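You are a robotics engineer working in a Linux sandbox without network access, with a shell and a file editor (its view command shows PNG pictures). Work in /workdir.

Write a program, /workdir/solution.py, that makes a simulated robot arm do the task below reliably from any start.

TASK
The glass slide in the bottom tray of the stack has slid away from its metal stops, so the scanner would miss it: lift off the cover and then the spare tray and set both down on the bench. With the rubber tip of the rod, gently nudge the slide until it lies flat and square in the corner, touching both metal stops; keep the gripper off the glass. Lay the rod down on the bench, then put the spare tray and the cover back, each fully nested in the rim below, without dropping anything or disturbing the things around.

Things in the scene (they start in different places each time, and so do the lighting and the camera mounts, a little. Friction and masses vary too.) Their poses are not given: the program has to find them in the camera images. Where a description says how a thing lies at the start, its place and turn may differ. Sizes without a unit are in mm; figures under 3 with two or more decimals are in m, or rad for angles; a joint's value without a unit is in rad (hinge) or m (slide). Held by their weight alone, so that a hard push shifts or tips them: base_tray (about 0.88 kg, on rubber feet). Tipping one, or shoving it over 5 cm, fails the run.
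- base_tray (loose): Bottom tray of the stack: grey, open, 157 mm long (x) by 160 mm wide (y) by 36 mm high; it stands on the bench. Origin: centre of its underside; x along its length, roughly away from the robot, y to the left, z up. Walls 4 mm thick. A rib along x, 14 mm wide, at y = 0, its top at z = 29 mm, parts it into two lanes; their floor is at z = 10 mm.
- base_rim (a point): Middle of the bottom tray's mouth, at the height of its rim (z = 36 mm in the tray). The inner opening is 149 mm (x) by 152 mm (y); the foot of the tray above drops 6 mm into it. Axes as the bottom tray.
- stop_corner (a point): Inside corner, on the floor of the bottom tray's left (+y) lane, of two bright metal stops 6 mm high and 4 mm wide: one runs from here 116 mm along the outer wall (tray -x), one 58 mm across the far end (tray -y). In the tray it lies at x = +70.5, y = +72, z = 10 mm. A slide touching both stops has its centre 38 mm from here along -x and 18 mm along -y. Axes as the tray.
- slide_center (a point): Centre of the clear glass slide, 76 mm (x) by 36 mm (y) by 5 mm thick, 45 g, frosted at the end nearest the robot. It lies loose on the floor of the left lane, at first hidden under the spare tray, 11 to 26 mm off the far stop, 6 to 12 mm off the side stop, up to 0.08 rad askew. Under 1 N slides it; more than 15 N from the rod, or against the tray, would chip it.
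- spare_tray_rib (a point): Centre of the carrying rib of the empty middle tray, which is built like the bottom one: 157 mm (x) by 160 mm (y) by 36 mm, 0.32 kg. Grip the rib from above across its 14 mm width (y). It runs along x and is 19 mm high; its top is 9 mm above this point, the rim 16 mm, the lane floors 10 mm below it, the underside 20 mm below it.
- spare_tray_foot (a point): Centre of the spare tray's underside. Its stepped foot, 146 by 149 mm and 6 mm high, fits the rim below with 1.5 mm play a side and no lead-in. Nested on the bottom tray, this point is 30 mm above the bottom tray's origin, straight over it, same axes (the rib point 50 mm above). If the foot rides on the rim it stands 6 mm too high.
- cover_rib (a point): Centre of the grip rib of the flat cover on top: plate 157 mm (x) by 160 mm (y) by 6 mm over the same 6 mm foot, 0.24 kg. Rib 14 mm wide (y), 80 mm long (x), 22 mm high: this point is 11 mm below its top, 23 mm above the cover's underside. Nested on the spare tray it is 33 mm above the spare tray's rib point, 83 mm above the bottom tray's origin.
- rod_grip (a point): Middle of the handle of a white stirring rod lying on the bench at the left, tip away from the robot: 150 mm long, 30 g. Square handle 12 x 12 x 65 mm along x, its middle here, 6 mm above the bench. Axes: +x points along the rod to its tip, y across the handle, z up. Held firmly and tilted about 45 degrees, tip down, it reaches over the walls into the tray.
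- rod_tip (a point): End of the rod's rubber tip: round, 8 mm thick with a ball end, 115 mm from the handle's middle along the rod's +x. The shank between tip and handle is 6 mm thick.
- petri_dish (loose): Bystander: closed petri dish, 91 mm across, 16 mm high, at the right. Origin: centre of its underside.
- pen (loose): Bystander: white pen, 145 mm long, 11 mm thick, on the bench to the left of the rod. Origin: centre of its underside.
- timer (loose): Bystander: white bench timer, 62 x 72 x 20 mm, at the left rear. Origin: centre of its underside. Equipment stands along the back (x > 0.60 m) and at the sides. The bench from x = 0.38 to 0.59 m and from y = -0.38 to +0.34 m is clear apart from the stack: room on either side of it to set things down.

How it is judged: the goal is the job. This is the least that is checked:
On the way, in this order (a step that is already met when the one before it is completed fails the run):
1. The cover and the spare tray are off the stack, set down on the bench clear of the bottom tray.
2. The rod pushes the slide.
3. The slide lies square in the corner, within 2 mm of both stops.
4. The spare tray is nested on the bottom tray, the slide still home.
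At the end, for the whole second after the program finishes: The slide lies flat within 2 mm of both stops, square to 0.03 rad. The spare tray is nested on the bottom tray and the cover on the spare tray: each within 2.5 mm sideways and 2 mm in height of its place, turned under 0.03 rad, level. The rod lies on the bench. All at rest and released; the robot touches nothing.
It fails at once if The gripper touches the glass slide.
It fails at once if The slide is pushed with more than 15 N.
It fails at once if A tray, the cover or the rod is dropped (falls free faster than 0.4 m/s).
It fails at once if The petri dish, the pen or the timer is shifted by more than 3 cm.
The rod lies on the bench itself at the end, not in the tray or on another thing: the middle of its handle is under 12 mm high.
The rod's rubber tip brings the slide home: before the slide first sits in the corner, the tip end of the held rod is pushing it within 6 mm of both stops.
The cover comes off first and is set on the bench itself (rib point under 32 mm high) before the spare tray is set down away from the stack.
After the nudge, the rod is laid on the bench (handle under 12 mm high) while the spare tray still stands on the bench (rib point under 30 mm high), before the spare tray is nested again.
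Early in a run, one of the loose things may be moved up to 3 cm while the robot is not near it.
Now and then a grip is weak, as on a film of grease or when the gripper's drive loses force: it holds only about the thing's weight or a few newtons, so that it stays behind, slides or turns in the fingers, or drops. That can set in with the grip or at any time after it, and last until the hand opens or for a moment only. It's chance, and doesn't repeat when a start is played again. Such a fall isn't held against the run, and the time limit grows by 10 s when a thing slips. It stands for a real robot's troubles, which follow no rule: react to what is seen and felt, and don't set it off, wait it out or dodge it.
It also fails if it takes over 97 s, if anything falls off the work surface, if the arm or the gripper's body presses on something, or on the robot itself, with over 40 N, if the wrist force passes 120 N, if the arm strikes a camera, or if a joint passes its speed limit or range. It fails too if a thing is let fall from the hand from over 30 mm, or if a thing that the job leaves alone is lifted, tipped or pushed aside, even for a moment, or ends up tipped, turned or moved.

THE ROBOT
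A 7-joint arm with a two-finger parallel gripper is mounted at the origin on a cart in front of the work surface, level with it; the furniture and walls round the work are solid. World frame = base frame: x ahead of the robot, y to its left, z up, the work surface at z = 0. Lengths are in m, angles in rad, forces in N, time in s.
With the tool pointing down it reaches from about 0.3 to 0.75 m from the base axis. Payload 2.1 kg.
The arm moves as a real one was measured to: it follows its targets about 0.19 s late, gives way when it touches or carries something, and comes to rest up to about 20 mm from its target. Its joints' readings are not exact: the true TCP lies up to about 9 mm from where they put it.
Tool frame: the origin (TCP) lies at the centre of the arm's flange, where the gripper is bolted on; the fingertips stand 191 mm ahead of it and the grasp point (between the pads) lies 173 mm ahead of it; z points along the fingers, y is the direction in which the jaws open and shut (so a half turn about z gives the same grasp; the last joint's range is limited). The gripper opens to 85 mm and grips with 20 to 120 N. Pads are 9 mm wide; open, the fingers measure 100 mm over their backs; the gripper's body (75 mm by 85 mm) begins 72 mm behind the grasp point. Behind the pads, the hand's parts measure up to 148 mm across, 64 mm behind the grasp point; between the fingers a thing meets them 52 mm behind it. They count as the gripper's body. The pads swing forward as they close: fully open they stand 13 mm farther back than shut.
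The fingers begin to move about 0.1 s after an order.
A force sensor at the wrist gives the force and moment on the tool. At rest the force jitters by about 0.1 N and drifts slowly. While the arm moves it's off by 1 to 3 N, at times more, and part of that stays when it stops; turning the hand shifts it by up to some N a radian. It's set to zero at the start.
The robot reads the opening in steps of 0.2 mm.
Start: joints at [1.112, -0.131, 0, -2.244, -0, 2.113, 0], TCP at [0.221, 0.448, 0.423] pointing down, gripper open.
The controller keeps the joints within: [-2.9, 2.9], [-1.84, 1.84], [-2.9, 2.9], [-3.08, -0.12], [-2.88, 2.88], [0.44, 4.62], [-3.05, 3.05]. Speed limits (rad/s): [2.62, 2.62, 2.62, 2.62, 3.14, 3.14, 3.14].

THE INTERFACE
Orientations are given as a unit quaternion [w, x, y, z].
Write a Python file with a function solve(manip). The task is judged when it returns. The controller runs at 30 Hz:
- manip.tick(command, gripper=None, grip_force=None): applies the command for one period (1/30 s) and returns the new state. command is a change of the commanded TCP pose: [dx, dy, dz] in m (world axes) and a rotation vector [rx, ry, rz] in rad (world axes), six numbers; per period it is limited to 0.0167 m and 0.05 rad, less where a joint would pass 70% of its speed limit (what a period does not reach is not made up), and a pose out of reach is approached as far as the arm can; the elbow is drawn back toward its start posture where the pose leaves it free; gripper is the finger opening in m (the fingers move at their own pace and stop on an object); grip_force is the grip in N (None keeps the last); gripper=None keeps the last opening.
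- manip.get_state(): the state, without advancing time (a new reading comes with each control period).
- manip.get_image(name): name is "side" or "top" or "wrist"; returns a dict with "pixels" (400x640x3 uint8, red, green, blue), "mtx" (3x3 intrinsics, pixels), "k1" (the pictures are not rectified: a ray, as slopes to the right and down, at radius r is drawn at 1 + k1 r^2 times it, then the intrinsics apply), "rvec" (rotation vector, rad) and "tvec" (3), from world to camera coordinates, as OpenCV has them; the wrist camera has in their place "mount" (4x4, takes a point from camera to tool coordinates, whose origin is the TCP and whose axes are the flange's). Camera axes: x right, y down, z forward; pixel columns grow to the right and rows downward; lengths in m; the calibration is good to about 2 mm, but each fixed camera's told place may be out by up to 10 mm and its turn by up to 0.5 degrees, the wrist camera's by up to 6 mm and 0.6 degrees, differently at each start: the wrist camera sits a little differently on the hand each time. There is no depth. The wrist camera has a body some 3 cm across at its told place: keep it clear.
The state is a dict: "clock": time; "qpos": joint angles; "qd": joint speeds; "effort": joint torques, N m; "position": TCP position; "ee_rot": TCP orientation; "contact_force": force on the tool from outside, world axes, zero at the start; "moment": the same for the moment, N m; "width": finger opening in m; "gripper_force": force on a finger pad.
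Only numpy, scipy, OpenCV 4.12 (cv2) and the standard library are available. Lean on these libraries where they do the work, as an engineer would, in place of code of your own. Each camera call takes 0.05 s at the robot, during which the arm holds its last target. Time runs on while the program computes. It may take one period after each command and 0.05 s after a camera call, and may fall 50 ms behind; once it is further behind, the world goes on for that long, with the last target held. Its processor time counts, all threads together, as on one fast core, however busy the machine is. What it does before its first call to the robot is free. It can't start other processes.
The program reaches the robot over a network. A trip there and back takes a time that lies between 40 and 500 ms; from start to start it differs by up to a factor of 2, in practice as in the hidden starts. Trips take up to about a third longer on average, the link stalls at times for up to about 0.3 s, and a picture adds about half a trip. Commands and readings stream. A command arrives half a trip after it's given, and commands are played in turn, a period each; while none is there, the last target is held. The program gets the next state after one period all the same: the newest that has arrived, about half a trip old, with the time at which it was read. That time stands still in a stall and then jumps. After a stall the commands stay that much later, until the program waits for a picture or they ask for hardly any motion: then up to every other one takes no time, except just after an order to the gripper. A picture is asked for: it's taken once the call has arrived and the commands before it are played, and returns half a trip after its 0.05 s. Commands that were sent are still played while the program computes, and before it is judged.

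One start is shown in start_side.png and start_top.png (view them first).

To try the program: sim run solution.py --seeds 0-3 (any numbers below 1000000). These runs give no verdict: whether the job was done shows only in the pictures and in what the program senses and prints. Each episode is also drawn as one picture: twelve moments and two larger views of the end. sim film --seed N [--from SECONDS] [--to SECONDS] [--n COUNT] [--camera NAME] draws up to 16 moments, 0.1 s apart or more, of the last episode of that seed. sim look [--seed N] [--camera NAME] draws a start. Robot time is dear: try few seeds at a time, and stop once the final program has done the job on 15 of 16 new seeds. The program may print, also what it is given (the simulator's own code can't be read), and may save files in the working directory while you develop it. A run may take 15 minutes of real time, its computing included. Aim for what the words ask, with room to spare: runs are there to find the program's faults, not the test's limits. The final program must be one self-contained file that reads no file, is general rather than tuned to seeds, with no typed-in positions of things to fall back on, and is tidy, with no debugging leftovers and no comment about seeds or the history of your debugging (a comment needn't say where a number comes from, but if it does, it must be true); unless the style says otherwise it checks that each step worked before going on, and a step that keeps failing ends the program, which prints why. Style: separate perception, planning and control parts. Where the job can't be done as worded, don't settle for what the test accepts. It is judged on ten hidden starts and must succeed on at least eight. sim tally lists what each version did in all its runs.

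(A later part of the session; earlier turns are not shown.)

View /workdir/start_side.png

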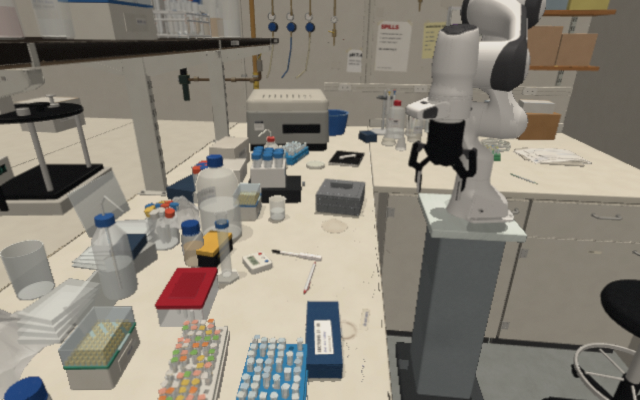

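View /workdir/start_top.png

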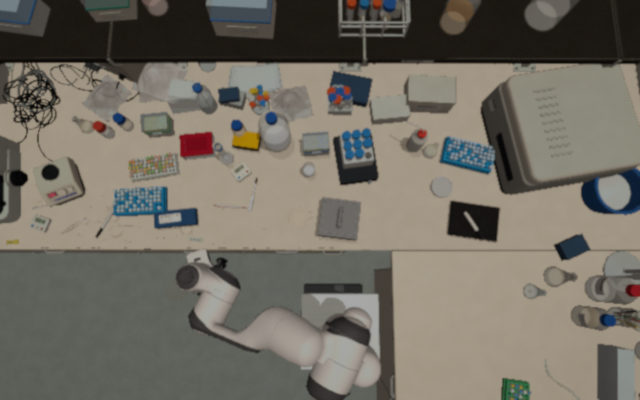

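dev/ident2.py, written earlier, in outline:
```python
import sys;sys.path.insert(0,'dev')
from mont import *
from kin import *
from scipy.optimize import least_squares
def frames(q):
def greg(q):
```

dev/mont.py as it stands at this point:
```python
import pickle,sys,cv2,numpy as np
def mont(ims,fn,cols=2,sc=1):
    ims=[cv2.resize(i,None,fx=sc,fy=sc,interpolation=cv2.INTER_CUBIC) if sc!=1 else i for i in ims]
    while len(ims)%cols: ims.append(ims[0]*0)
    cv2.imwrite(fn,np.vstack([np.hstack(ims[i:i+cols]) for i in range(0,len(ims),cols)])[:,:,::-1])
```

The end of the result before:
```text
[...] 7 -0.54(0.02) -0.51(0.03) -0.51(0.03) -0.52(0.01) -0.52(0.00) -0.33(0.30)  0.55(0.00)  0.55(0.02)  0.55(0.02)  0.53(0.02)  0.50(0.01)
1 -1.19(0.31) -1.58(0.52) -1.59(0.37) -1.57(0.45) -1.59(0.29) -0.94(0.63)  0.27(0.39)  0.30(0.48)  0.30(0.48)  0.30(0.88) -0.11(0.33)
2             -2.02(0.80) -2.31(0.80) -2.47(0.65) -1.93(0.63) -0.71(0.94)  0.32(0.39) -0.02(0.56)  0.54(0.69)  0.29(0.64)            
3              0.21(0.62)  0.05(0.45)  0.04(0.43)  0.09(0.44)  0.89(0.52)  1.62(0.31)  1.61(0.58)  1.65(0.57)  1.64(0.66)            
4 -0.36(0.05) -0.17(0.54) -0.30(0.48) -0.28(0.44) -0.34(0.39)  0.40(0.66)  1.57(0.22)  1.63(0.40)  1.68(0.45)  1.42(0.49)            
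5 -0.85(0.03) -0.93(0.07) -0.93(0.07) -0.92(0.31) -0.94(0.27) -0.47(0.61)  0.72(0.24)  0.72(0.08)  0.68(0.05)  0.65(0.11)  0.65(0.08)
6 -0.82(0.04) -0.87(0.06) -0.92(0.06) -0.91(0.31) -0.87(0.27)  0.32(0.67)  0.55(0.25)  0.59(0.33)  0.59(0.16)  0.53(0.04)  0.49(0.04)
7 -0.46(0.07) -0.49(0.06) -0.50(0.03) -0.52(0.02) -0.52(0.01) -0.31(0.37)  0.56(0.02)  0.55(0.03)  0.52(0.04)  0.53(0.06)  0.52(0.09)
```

```bash
cd /workdir; cat > dev/ident4.py <<'E'
from ident2 import *
from scipy.signal import savgol_filter
def pts(q):
    F=frames(q);zs=np.array([f[:3,2] for f in F]);ps=np.array([f[:3,3] for f in F])
    out=[]
    for l,p in [(2,ps[2]),(3,ps[3]),(4,ps[4]),(6,ps[6]),(6,ps[6]+.1*zs[6])]:
        J=np.cross(zs,p-ps).T;J[:,l+1:]=0;out.append(J)
    return out
def Yg(q): return np.array([9.81*J[2] for J in pts(q)]).T
A=[];b=[];js=[]
for f in ['probe1','probe2']:
  ims,log=pickle.load(open(f'data/{f}.pkl','rb'))
  t=np.array([l[2]['clock'] for l in log]);_,u=np.unique(t,return_index=True)
  Q=np.array([l[2]['qpos'] for l in log])[u];E=np.array([l[2]['effort'] for l in log])[u];V=np.array([l[2]['qd'] for l in log])[u];t=t[u]
  Acc=np.gradient(V,t,axis=0)
  for i in range(2,len(t)-2):
    if f=='probe2' and 28<t[i]<41 or t[i+1]-t[i-1]>.1: continue
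    Js=pts(Q[i]);Y=Yg(Q[i])
    for j in range(7):
      if np.abs(V[i-1:i+2,j]).min()>.008 and V[i-1,j]*V[i+1,j]>0:
        e=np.eye(7)[j]
        A.append(np.r_[Y[j],e,e*np.sign(V[i,j]),[(J.T@J@Acc[i])[j] for J in (Js[0],Js[2],Js[3])],e*Acc[i,j]]);b.append(E[i,j]);js.append(j)
A=np.array(A);b=np.array(b);js=np.array(js)
x=least_squares(lambda x:A@x-b,np.zeros(A.shape[1]),jac=lambda x:A,loss='soft_l1',f_scale=.05).x;r=A@x-b
print('m',x[:5],'\nb',x[5:12],'\nf',x[12:19],'\nM',x[19:22],x[22:]);print([(np.median(np.abs(r[js==j])).round(3),(js==j).sum()) for j in range(7)])
np.save('data/fit.npy',x)
# cartesian offset that puts the torques at the band centre
p=np.array([40,30,50,25,35,25,10,400,15.]);O=[]
for J,dq,n,Y,E,V,q in S:
    K=np.diag(p[:7])+J.T@np.diag([p[7]]*3+[p[8]]*3)@J
    O.append((J@(dq-np.linalg.solve(K,E-Yg(q)@x[:5]-x[5:12])),J@np.linalg.inv(K),q,J))
for o in O[::6]: print(o[0]*1e3,o[2])
A=np.vstack([np.c_[o[1],np.eye(6)[:,[2]],o[1]@o[3][2]] for o in O]);b=np.hstack([o[0] for o in O]);w=np.tile([1,1,1,.25,.25,.25],len(O))
y=np.linalg.lstsq(np.vstack([A*w[:,None],np.eye(9)*[*[1e-3]*7,0,1e-4]]),np.r_[b*w,np.zeros(9)])[0];print(y*np.r_[[1]*7,1e3,1],(A@y-b).reshape(-1,6).std(0)*1e3)
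E
python3 dev/ident4.py
```

```text
155
m [ 1.896  3.993  2.65   3.727 -0.995] 
b [-0.469 -2.971  0.57   2.335  0.439 -0.062 -0.006] 
f [0.904 1.088 0.726 0.908 0.801 0.718 0.518] 
M [6.612 3.607 2.028] [ 0.135  0.065  0.262 -0.002  0.057  0.03   0.031]
[(np.float64(0.048), np.int64(742)), (np.float64(0.062), np.int64(470)), (np.float64(0.062), np.int64(771)), (np.float64(0.051), np.int64(439)), (np.float64(0.034), np.int64(368)), (np.float64(0.031), np.int64(435)), (np.float64(0.016), np.int64(499))]
[-0.183 -0.321  3.956 -0.43   0.081  0.06 ] [ 0.82  -0.022 -0.155 -2.183 -0.     2.154  0.644]
[ 0.311 -0.198  3.878  2.29   3.003  0.106] [ 0.73   0.2   -0.095 -2.183 -0.     2.371  0.644]
[-0.961 -0.231  4.207 -9.721  0.425  0.765] [ 0.259 -0.313 -0.239 -2.369 -0.077  2.078  0.085]
[-0.021  0.081  3.565 -4.177  0.955  0.375] [ 0.138 -0.178 -0.134 -2.496 -0.046  2.309  0.051]
[-0.13   0.233  3.432 -6.751  0.312  0.399] [ 0.078 -0.31  -0.075 -2.636 -0.041  2.309  0.048]
[-0.201  0.336  3.425 -6.519  0.249  0.157] [ 0.065 -0.31  -0.039 -2.636 -0.023  2.309  0.046]
[-0.223  0.298  3.425 -6.701  0.22   0.318] [ 0.065 -0.31  -0.038 -2.636 -0.022  2.309  0.046]
[-0.214  0.379  3.45  -6.809  0.233  0.24 ] [ 0.064 -0.31  -0.037 -2.636 -0.022  2.309  0.046]
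[ 0.254  0.665  3.439 -0.371  1.655  0.743] [ 0.361 -0.107 -0.361 -2.475 -0.062  2.367  0.05 ]
[ 0.304 -0.026  3.166 -1.173  2.349 -0.3  ] [ 0.298 -0.107 -0.296 -2.475 -0.055  2.367  0.05 ]
[ 0.206  0.029  3.237 -1.412  2.076 -0.178] [ 0.248 -0.105 -0.245 -2.475 -0.049  2.367  0.05 ]
[ 0.167  0.012  3.294 -1.317  2.016  0.502] [ 0.213 -0.104 -0.21  -2.475 -0.044  2.367  0.049]
[ 0.124 -0.001  3.351 -1.491  1.782  0.628] [ 0.172 -0.103 -0.168 -2.475 -0.039  2.367  0.045]
[-0.184  0.121  3.495 -0.9    1.765  0.235] [ 0.09  -0.054 -0.07  -2.431  0.074  2.352  0.142]
[ 0.055  0.077  3.763 -2.734  1.368  0.291] [ 0.031 -0.053 -0.037 -2.479 -0.062  2.386 -0.001]
[-0.072  0.098  3.523 -0.636  1.52   0.372] [ 0.024 -0.028 -0.038 -2.434  0.065  2.39  -0.001]
[-0.147  0.092  3.392 -2.125  2.044  0.296] [ 0.026 -0.068 -0.041 -2.455  0.063  2.411 -0.097]
[-0.07   0.131  3.499 -1.717  1.662  0.096] [ 0.006 -0.11  -0.042 -2.496  0.034  2.415  0.132]
[-0.21  -0.069  3.857 -4.193  0.785 -0.652] [ 0.029 -0.09   0.018 -2.496 -0.05   2.4   -0.097]
[-0.297  0.002  3.818 -2.319  2.045  0.492] [ 0.026 -0.053 -0.027 -2.401 -0.016  2.363 -0.11 ]
[-0.07  -0.11   3.742 -1.636  1.718 -0.01 ] [ 0.056  0.008 -0.014 -2.398  0.082  2.355 -0.173]
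[-0.132 -0.014  3.613 -2.305  2.05   0.531] [ 0.067 -0.039 -0.019 -2.434  0.025  2.396 -0.119]
[-0.441 -0.57   4.357 -1.635 -8.942  1.227] [ 0.634  0.012  0.152 -2.348  0.008  2.33  -2.199]
[-0.459 -0.433  4.27  -1.569 -8.648  0.711] [ 0.662  0.012  0.124 -2.348  0.008  2.33  -2.199]
[-0.395 -0.411  4.134 -1.379 -8.301  1.025] [ 0.684  0.012  0.101 -2.348  0.008  2.33  -2.199]
[-0.34  -0.337  4.056 -1.396 -7.884  0.917] [ 0.703  0.012  0.083 -2.348  0.008  2.33  -2.199]
[-0.512  0.264  0.716 -0.48  -0.193 -0.668  0.024 -3.854  4.49 ] [0.282 0.224 0.275 1.363 2.732 0.657]
```

```bash
cd /workdir; cat > dev/ident4.py <<'E'
from ident2 import *
def pts(q):
    F=frames(q);zs=np.array([f[:3,2] for f in F]);ps=np.array([f[:3,3] for f in F])
    out=[]
    for l,p in [(2,ps[2]),(4,ps[4]),(6,ps[6])]:
        J=np.cross(zs,p-ps).T;J[:,l+1:]=0;out.append(J)
    return out
def Yg(q):
    F=frames(q);Y=np.zeros((7,12))
    for l in range(1,7):
        for j in range(l+1):
            Y[j,2*l-2:2*l]=np.cross(F[j][:3,2],F[l][:3,:2].T)[:,2]
    return Y
A=[];b=[];js=[]
for f in ['probe1','probe2']:
  ims,log=pickle.load(open(f'data/{f}.pkl','rb'))
  t=np.array([l[2]['clock'] for l in log]);_,u=np.unique(t,return_index=True)
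  Q=np.array([l[2]['qpos'] for l in log])[u];E=np.array([l[2]['effort'] for l in log])[u];V=np.array([l[2]['qd'] for l in log])[u];t=t[u]
  Acc=np.gradient(V,t,axis=0)
  for i in range(2,len(t)-2):
    if f=='probe2' and 28<t[i]<41 or t[i+1]-t[i-1]>.1: continue
    Js=pts(Q[i]);Y=Yg(Q[i])
    for j in range(7):
      if np.abs(V[i-1:i+2,j]).min()>.008 and V[i-1,j]*V[i+1,j]>0:
        e=np.eye(7)[j]
        A.append(np.r_[Y[j],e,e*np.sign(V[i,j]),[(J.T@J@Acc[i])[j] for J in Js],e*Acc[i,j]]);b.append(E[i,j]);js.append(j)
A=np.array(A);b=np.array(b);js=np.array(js)
x=least_squares(lambda x:A@x-b,np.zeros(A.shape[1]),jac=lambda x:A,loss='soft_l1',f_scale=.05).x;r=A@x-b
print('m',x[:12],'\nb',x[12:19],'\nf',x[19:26],'\nM',x[26:29],x[29:]);print([(np.median(np.abs(r[js==j])).round(3),(js==j).sum()) for j in range(7)])
p=np.array([40,30,50,25,35,25,10,400,15.])
Ta=fk([1.112,-0.131,0,-2.244,0,2.113,0])[0];Tb=fk(log[0][2]['qpos'])[0]
for h in [0,1]:
  O=[]
  for J,dq,n,Y,E,V,q in S:
    K=np.diag(p[:7])+J.T@np.diag([p[7]]*3+[p[8]]*3)@J
    T=fk(q)[0]
    off=np.r_[Ta[:3,3]-Tb[:3,3],T[:3,:3]@R.from_matrix(Tb[:3,:3].T@Ta[:3,:3]).as_rotvec()]
    O.append((J@(dq-np.linalg.solve(K,E-Yg(q)@x[:12]-x[12:19]))+h*off,J@np.linalg.inv(K),q,J))
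  for o in O[::12]: print(o[0]*1e3,o[2])
  A=np.vstack([np.c_[o[1],o[1]@o[3][2]] for o in O]);b=np.hstack([o[0] for o in O]);w=np.tile([1,1,1,.25,.25,.25],len(O))
  y=np.linalg.lstsq(np.vstack([A*w[:,None],np.eye(8)*[*[1e-3]*7,1e-4]]),np.r_[b*w,np.zeros(8)])[0];print(y,(A@y-b).reshape(-1,6).std(0)*1e3)
E
python3 dev/ident4.py
```

```text
155
m [  2.911 -35.071   2.491  -0.083 -10.191  19.201   6.695   0.909  11.566  -1.539  -0.131   0.12 ] 
b [-0.469  2.597  0.591 -5.375 -0.135 -9.14  -0.008] 
f [0.904 1.083 0.741 0.917 0.814 0.721 0.516] 
M [6.469 3.313 2.199] [0.142 0.089 0.236 0.004 0.057 0.032 0.031]
[(np.float64(0.048), np.int64(742)), (np.float64(0.047), np.int64(470)), (np.float64(0.045), np.int64(771)), (np.float64(0.045), np.int64(439)), (np.float64(0.014), np.int64(368)), (np.float64(0.018), np.int64(435)), (np.float64(0.016), np.int64(499))]
[-0.392 -0.366  3.917  1.423  2.63  -0.735] [ 0.82  -0.022 -0.155 -2.183 -0.     2.154  0.644]
[-1.298 -0.119  4.241 -7.055  0.639  0.353] [ 0.259 -0.313 -0.239 -2.369 -0.077  2.078  0.085]
[-0.331 -0.031  3.478 -6.191  0.114  0.213] [ 0.078 -0.31  -0.075 -2.636 -0.041  2.309  0.048]
[-0.352 -0.022  3.469 -6.066  0.103  0.068] [ 0.065 -0.31  -0.038 -2.636 -0.022  2.309  0.046]
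[ 0.099  0.737  3.392 -0.623  1.689  1.024] [ 0.361 -0.107 -0.361 -2.475 -0.062  2.367  0.05 ]
[ 0.036  0.039  3.257 -1.616  2.063  0.069] [ 0.248 -0.105 -0.245 -2.475 -0.049  2.367  0.05 ]
[-0.002 -0.029  3.363 -1.737  1.793  0.849] [ 0.172 -0.103 -0.168 -2.475 -0.039  2.367  0.045]
[ 0.092  0.025  3.625 -3.486  1.51   0.701] [ 0.031 -0.053 -0.037 -2.479 -0.062  2.386 -0.001]
[-0.055  0.036  3.514 -2.955  2.24   0.612] [ 0.026 -0.068 -0.041 -2.455  0.063  2.411 -0.097]
[-0.049 -0.179  3.644 -4.77   0.853 -0.243] [ 0.029 -0.09   0.018 -2.496 -0.05   2.4   -0.097]
[ 0.119 -0.059  3.974 -2.604  1.398  0.033] [ 0.056  0.008 -0.014 -2.398  0.082  2.355 -0.173]
[  0.256   0.233   4.704   3.295 -12.744   1.063] [ 0.634  0.012  0.152 -2.348  0.008  2.33  -2.199]
[  0.201   0.288   4.644   3.601 -12.316   0.852] [ 0.684  0.012  0.101 -2.348  0.008  2.33  -2.199]
[-0.489  0.219  0.654 -0.326 -0.168 -0.314  0.018  2.462] [0.307 0.19  0.397 2.161 4.577 0.624]
[-0.357 -0.391  5.661  1.533 -1.161 -0.822] [ 0.82  -0.022 -0.155 -2.183 -0.     2.154  0.644]
[-1.263 -0.143  5.984 -7.089 -3.154  0.235] [ 0.259 -0.313 -0.239 -2.369 -0.077  2.078  0.085]
[-0.296 -0.056  5.222 -6.211 -3.679  0.15 ] [ 0.078 -0.31  -0.075 -2.636 -0.041  2.309  0.048]
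[-0.316 -0.046  5.213 -6.046 -3.691 -0.005] [ 0.065 -0.31  -0.038 -2.636 -0.022  2.309  0.046]
[ 0.134  0.713  5.136 -0.605 -2.105  0.953] [ 0.361 -0.107 -0.361 -2.475 -0.062  2.367  0.05 ]
[ 0.071  0.014  5.001 -1.63  -1.731  0.008] [ 0.248 -0.105 -0.245 -2.475 -0.049  2.367  0.05 ]
[ 0.033 -0.054  5.107 -1.758 -2.001  0.793] [ 0.172 -0.103 -0.168 -2.475 -0.039  2.367  0.045]
[ 0.127  0.001  5.368 -3.3   -2.28   0.754] [ 0.031 -0.053 -0.037 -2.479 -0.062  2.386 -0.001]
[-0.02   0.011  5.258 -2.784 -1.542  0.356] [ 0.026 -0.068 -0.041 -2.455  0.063  2.411 -0.097]
[-0.014 -0.204  5.388 -4.058 -2.874 -0.207] [ 0.029 -0.09   0.018 -2.496 -0.05   2.4   -0.097]
[ 0.155 -0.084  5.718 -1.998 -2.332 -0.301] [ 0.056  0.008 -0.014 -2.398  0.082  2.355 -0.173]
[ 0.291  0.209  6.448  3.876 -8.998  0.897] [ 0.634  0.012  0.152 -2.348  0.008  2.33  -2.199]
[ 0.237  0.264  6.388  4.18  -8.57   0.685] [ 0.684  0.012  0.101 -2.348  0.008  2.33  -2.199]
[-0.667 -0.042  0.86  -0.159 -0.132 -0.283  0.013  2.904] [0.264 0.175 0.395 1.589 2.204 0.63 ]
```

```bash
cd /workdir; mkdir -p data/look; for s in 3 4 5 6 7 8 9 10 11 12 13 14; do for c in top wrist; do f=$(sim look --seed $s --camera $c | awk '{print $2}'); mv $f data/look/${c}_$s.png; done; done; python3 -c "
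import sys;sys.path.insert(0,'dev')
from mont import *
L=lambda f:cv2.imread(f)[:,:,::-1]
mont([L(f'data/look/top_{s}.png')[140:260,180:460] for s in range(3,15)],'pics/a.png',3,2)
mont([L(f'data/look/wrist_{s}.png')[:,:480] for s in range(3,15)],'pics/b.png',4,1)
"
```

View /workdir/pics/a.png

View /workdir/pics/b.png

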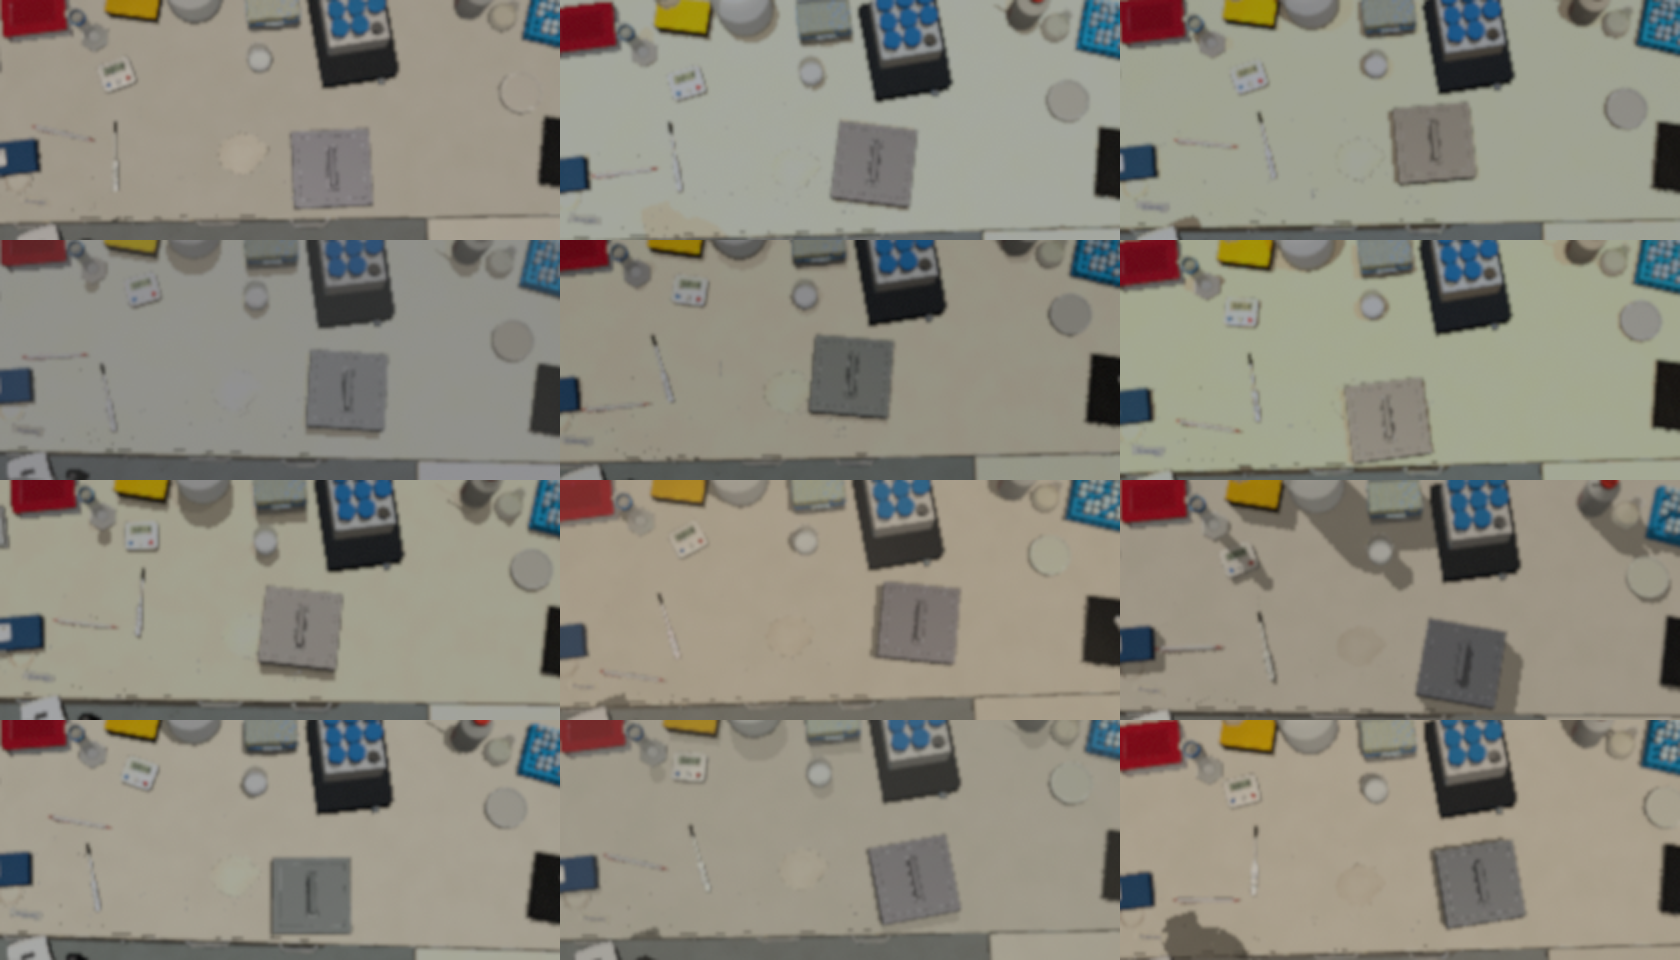

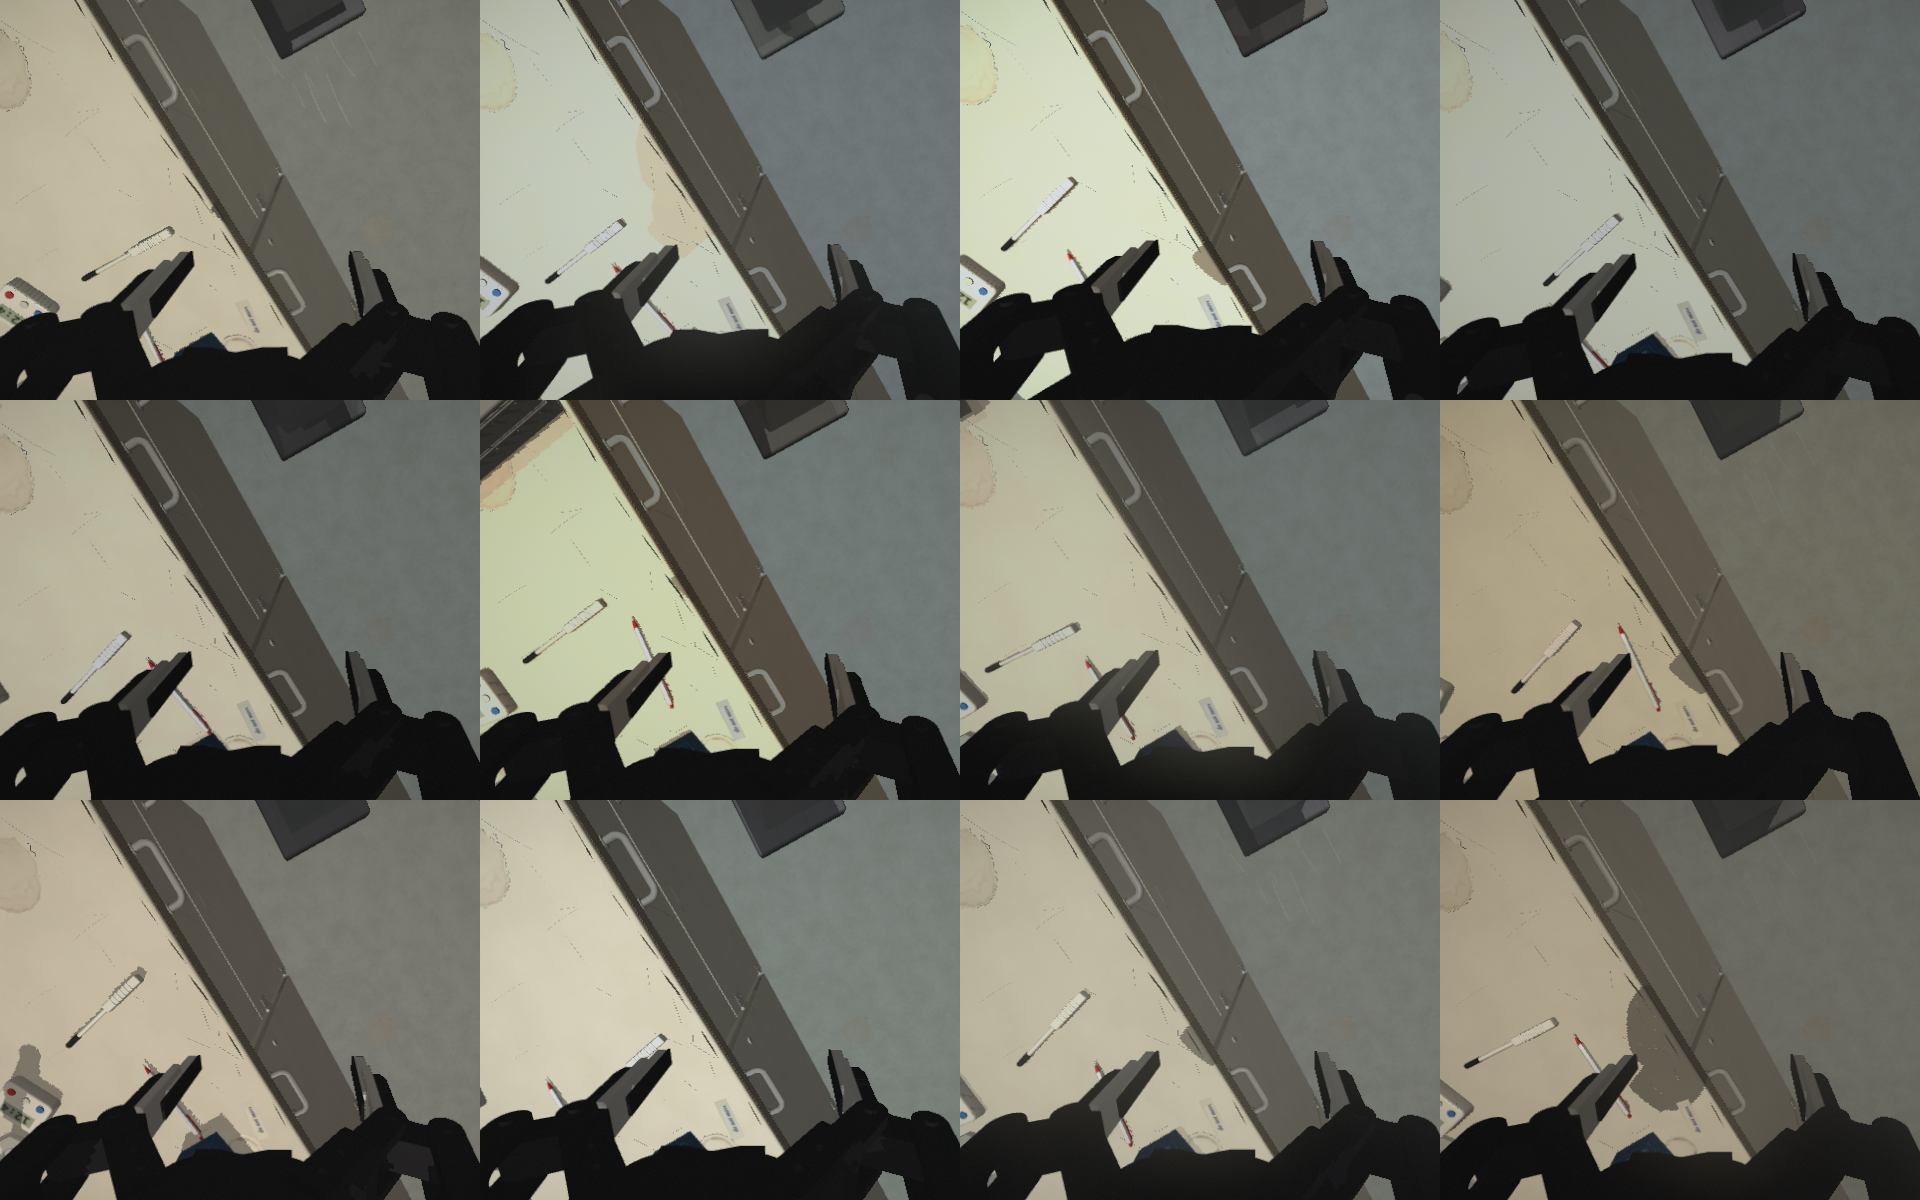

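```bash
cd /workdir; python3 -c "
import sys;sys.path.insert(0,'dev')
from mont import *
L=lambda f:cv2.imread(f)[:,:,::-1]
g=lambda i:(255*(i/255.)**.6).astype(np.uint8)
mont([g(L(f'data/look/wrist_{s}.png')[230:350,100:400]) for s in [3,5,8,11]],'pics/a.png',1,5)
"
```

View /workdir/pics/a.png

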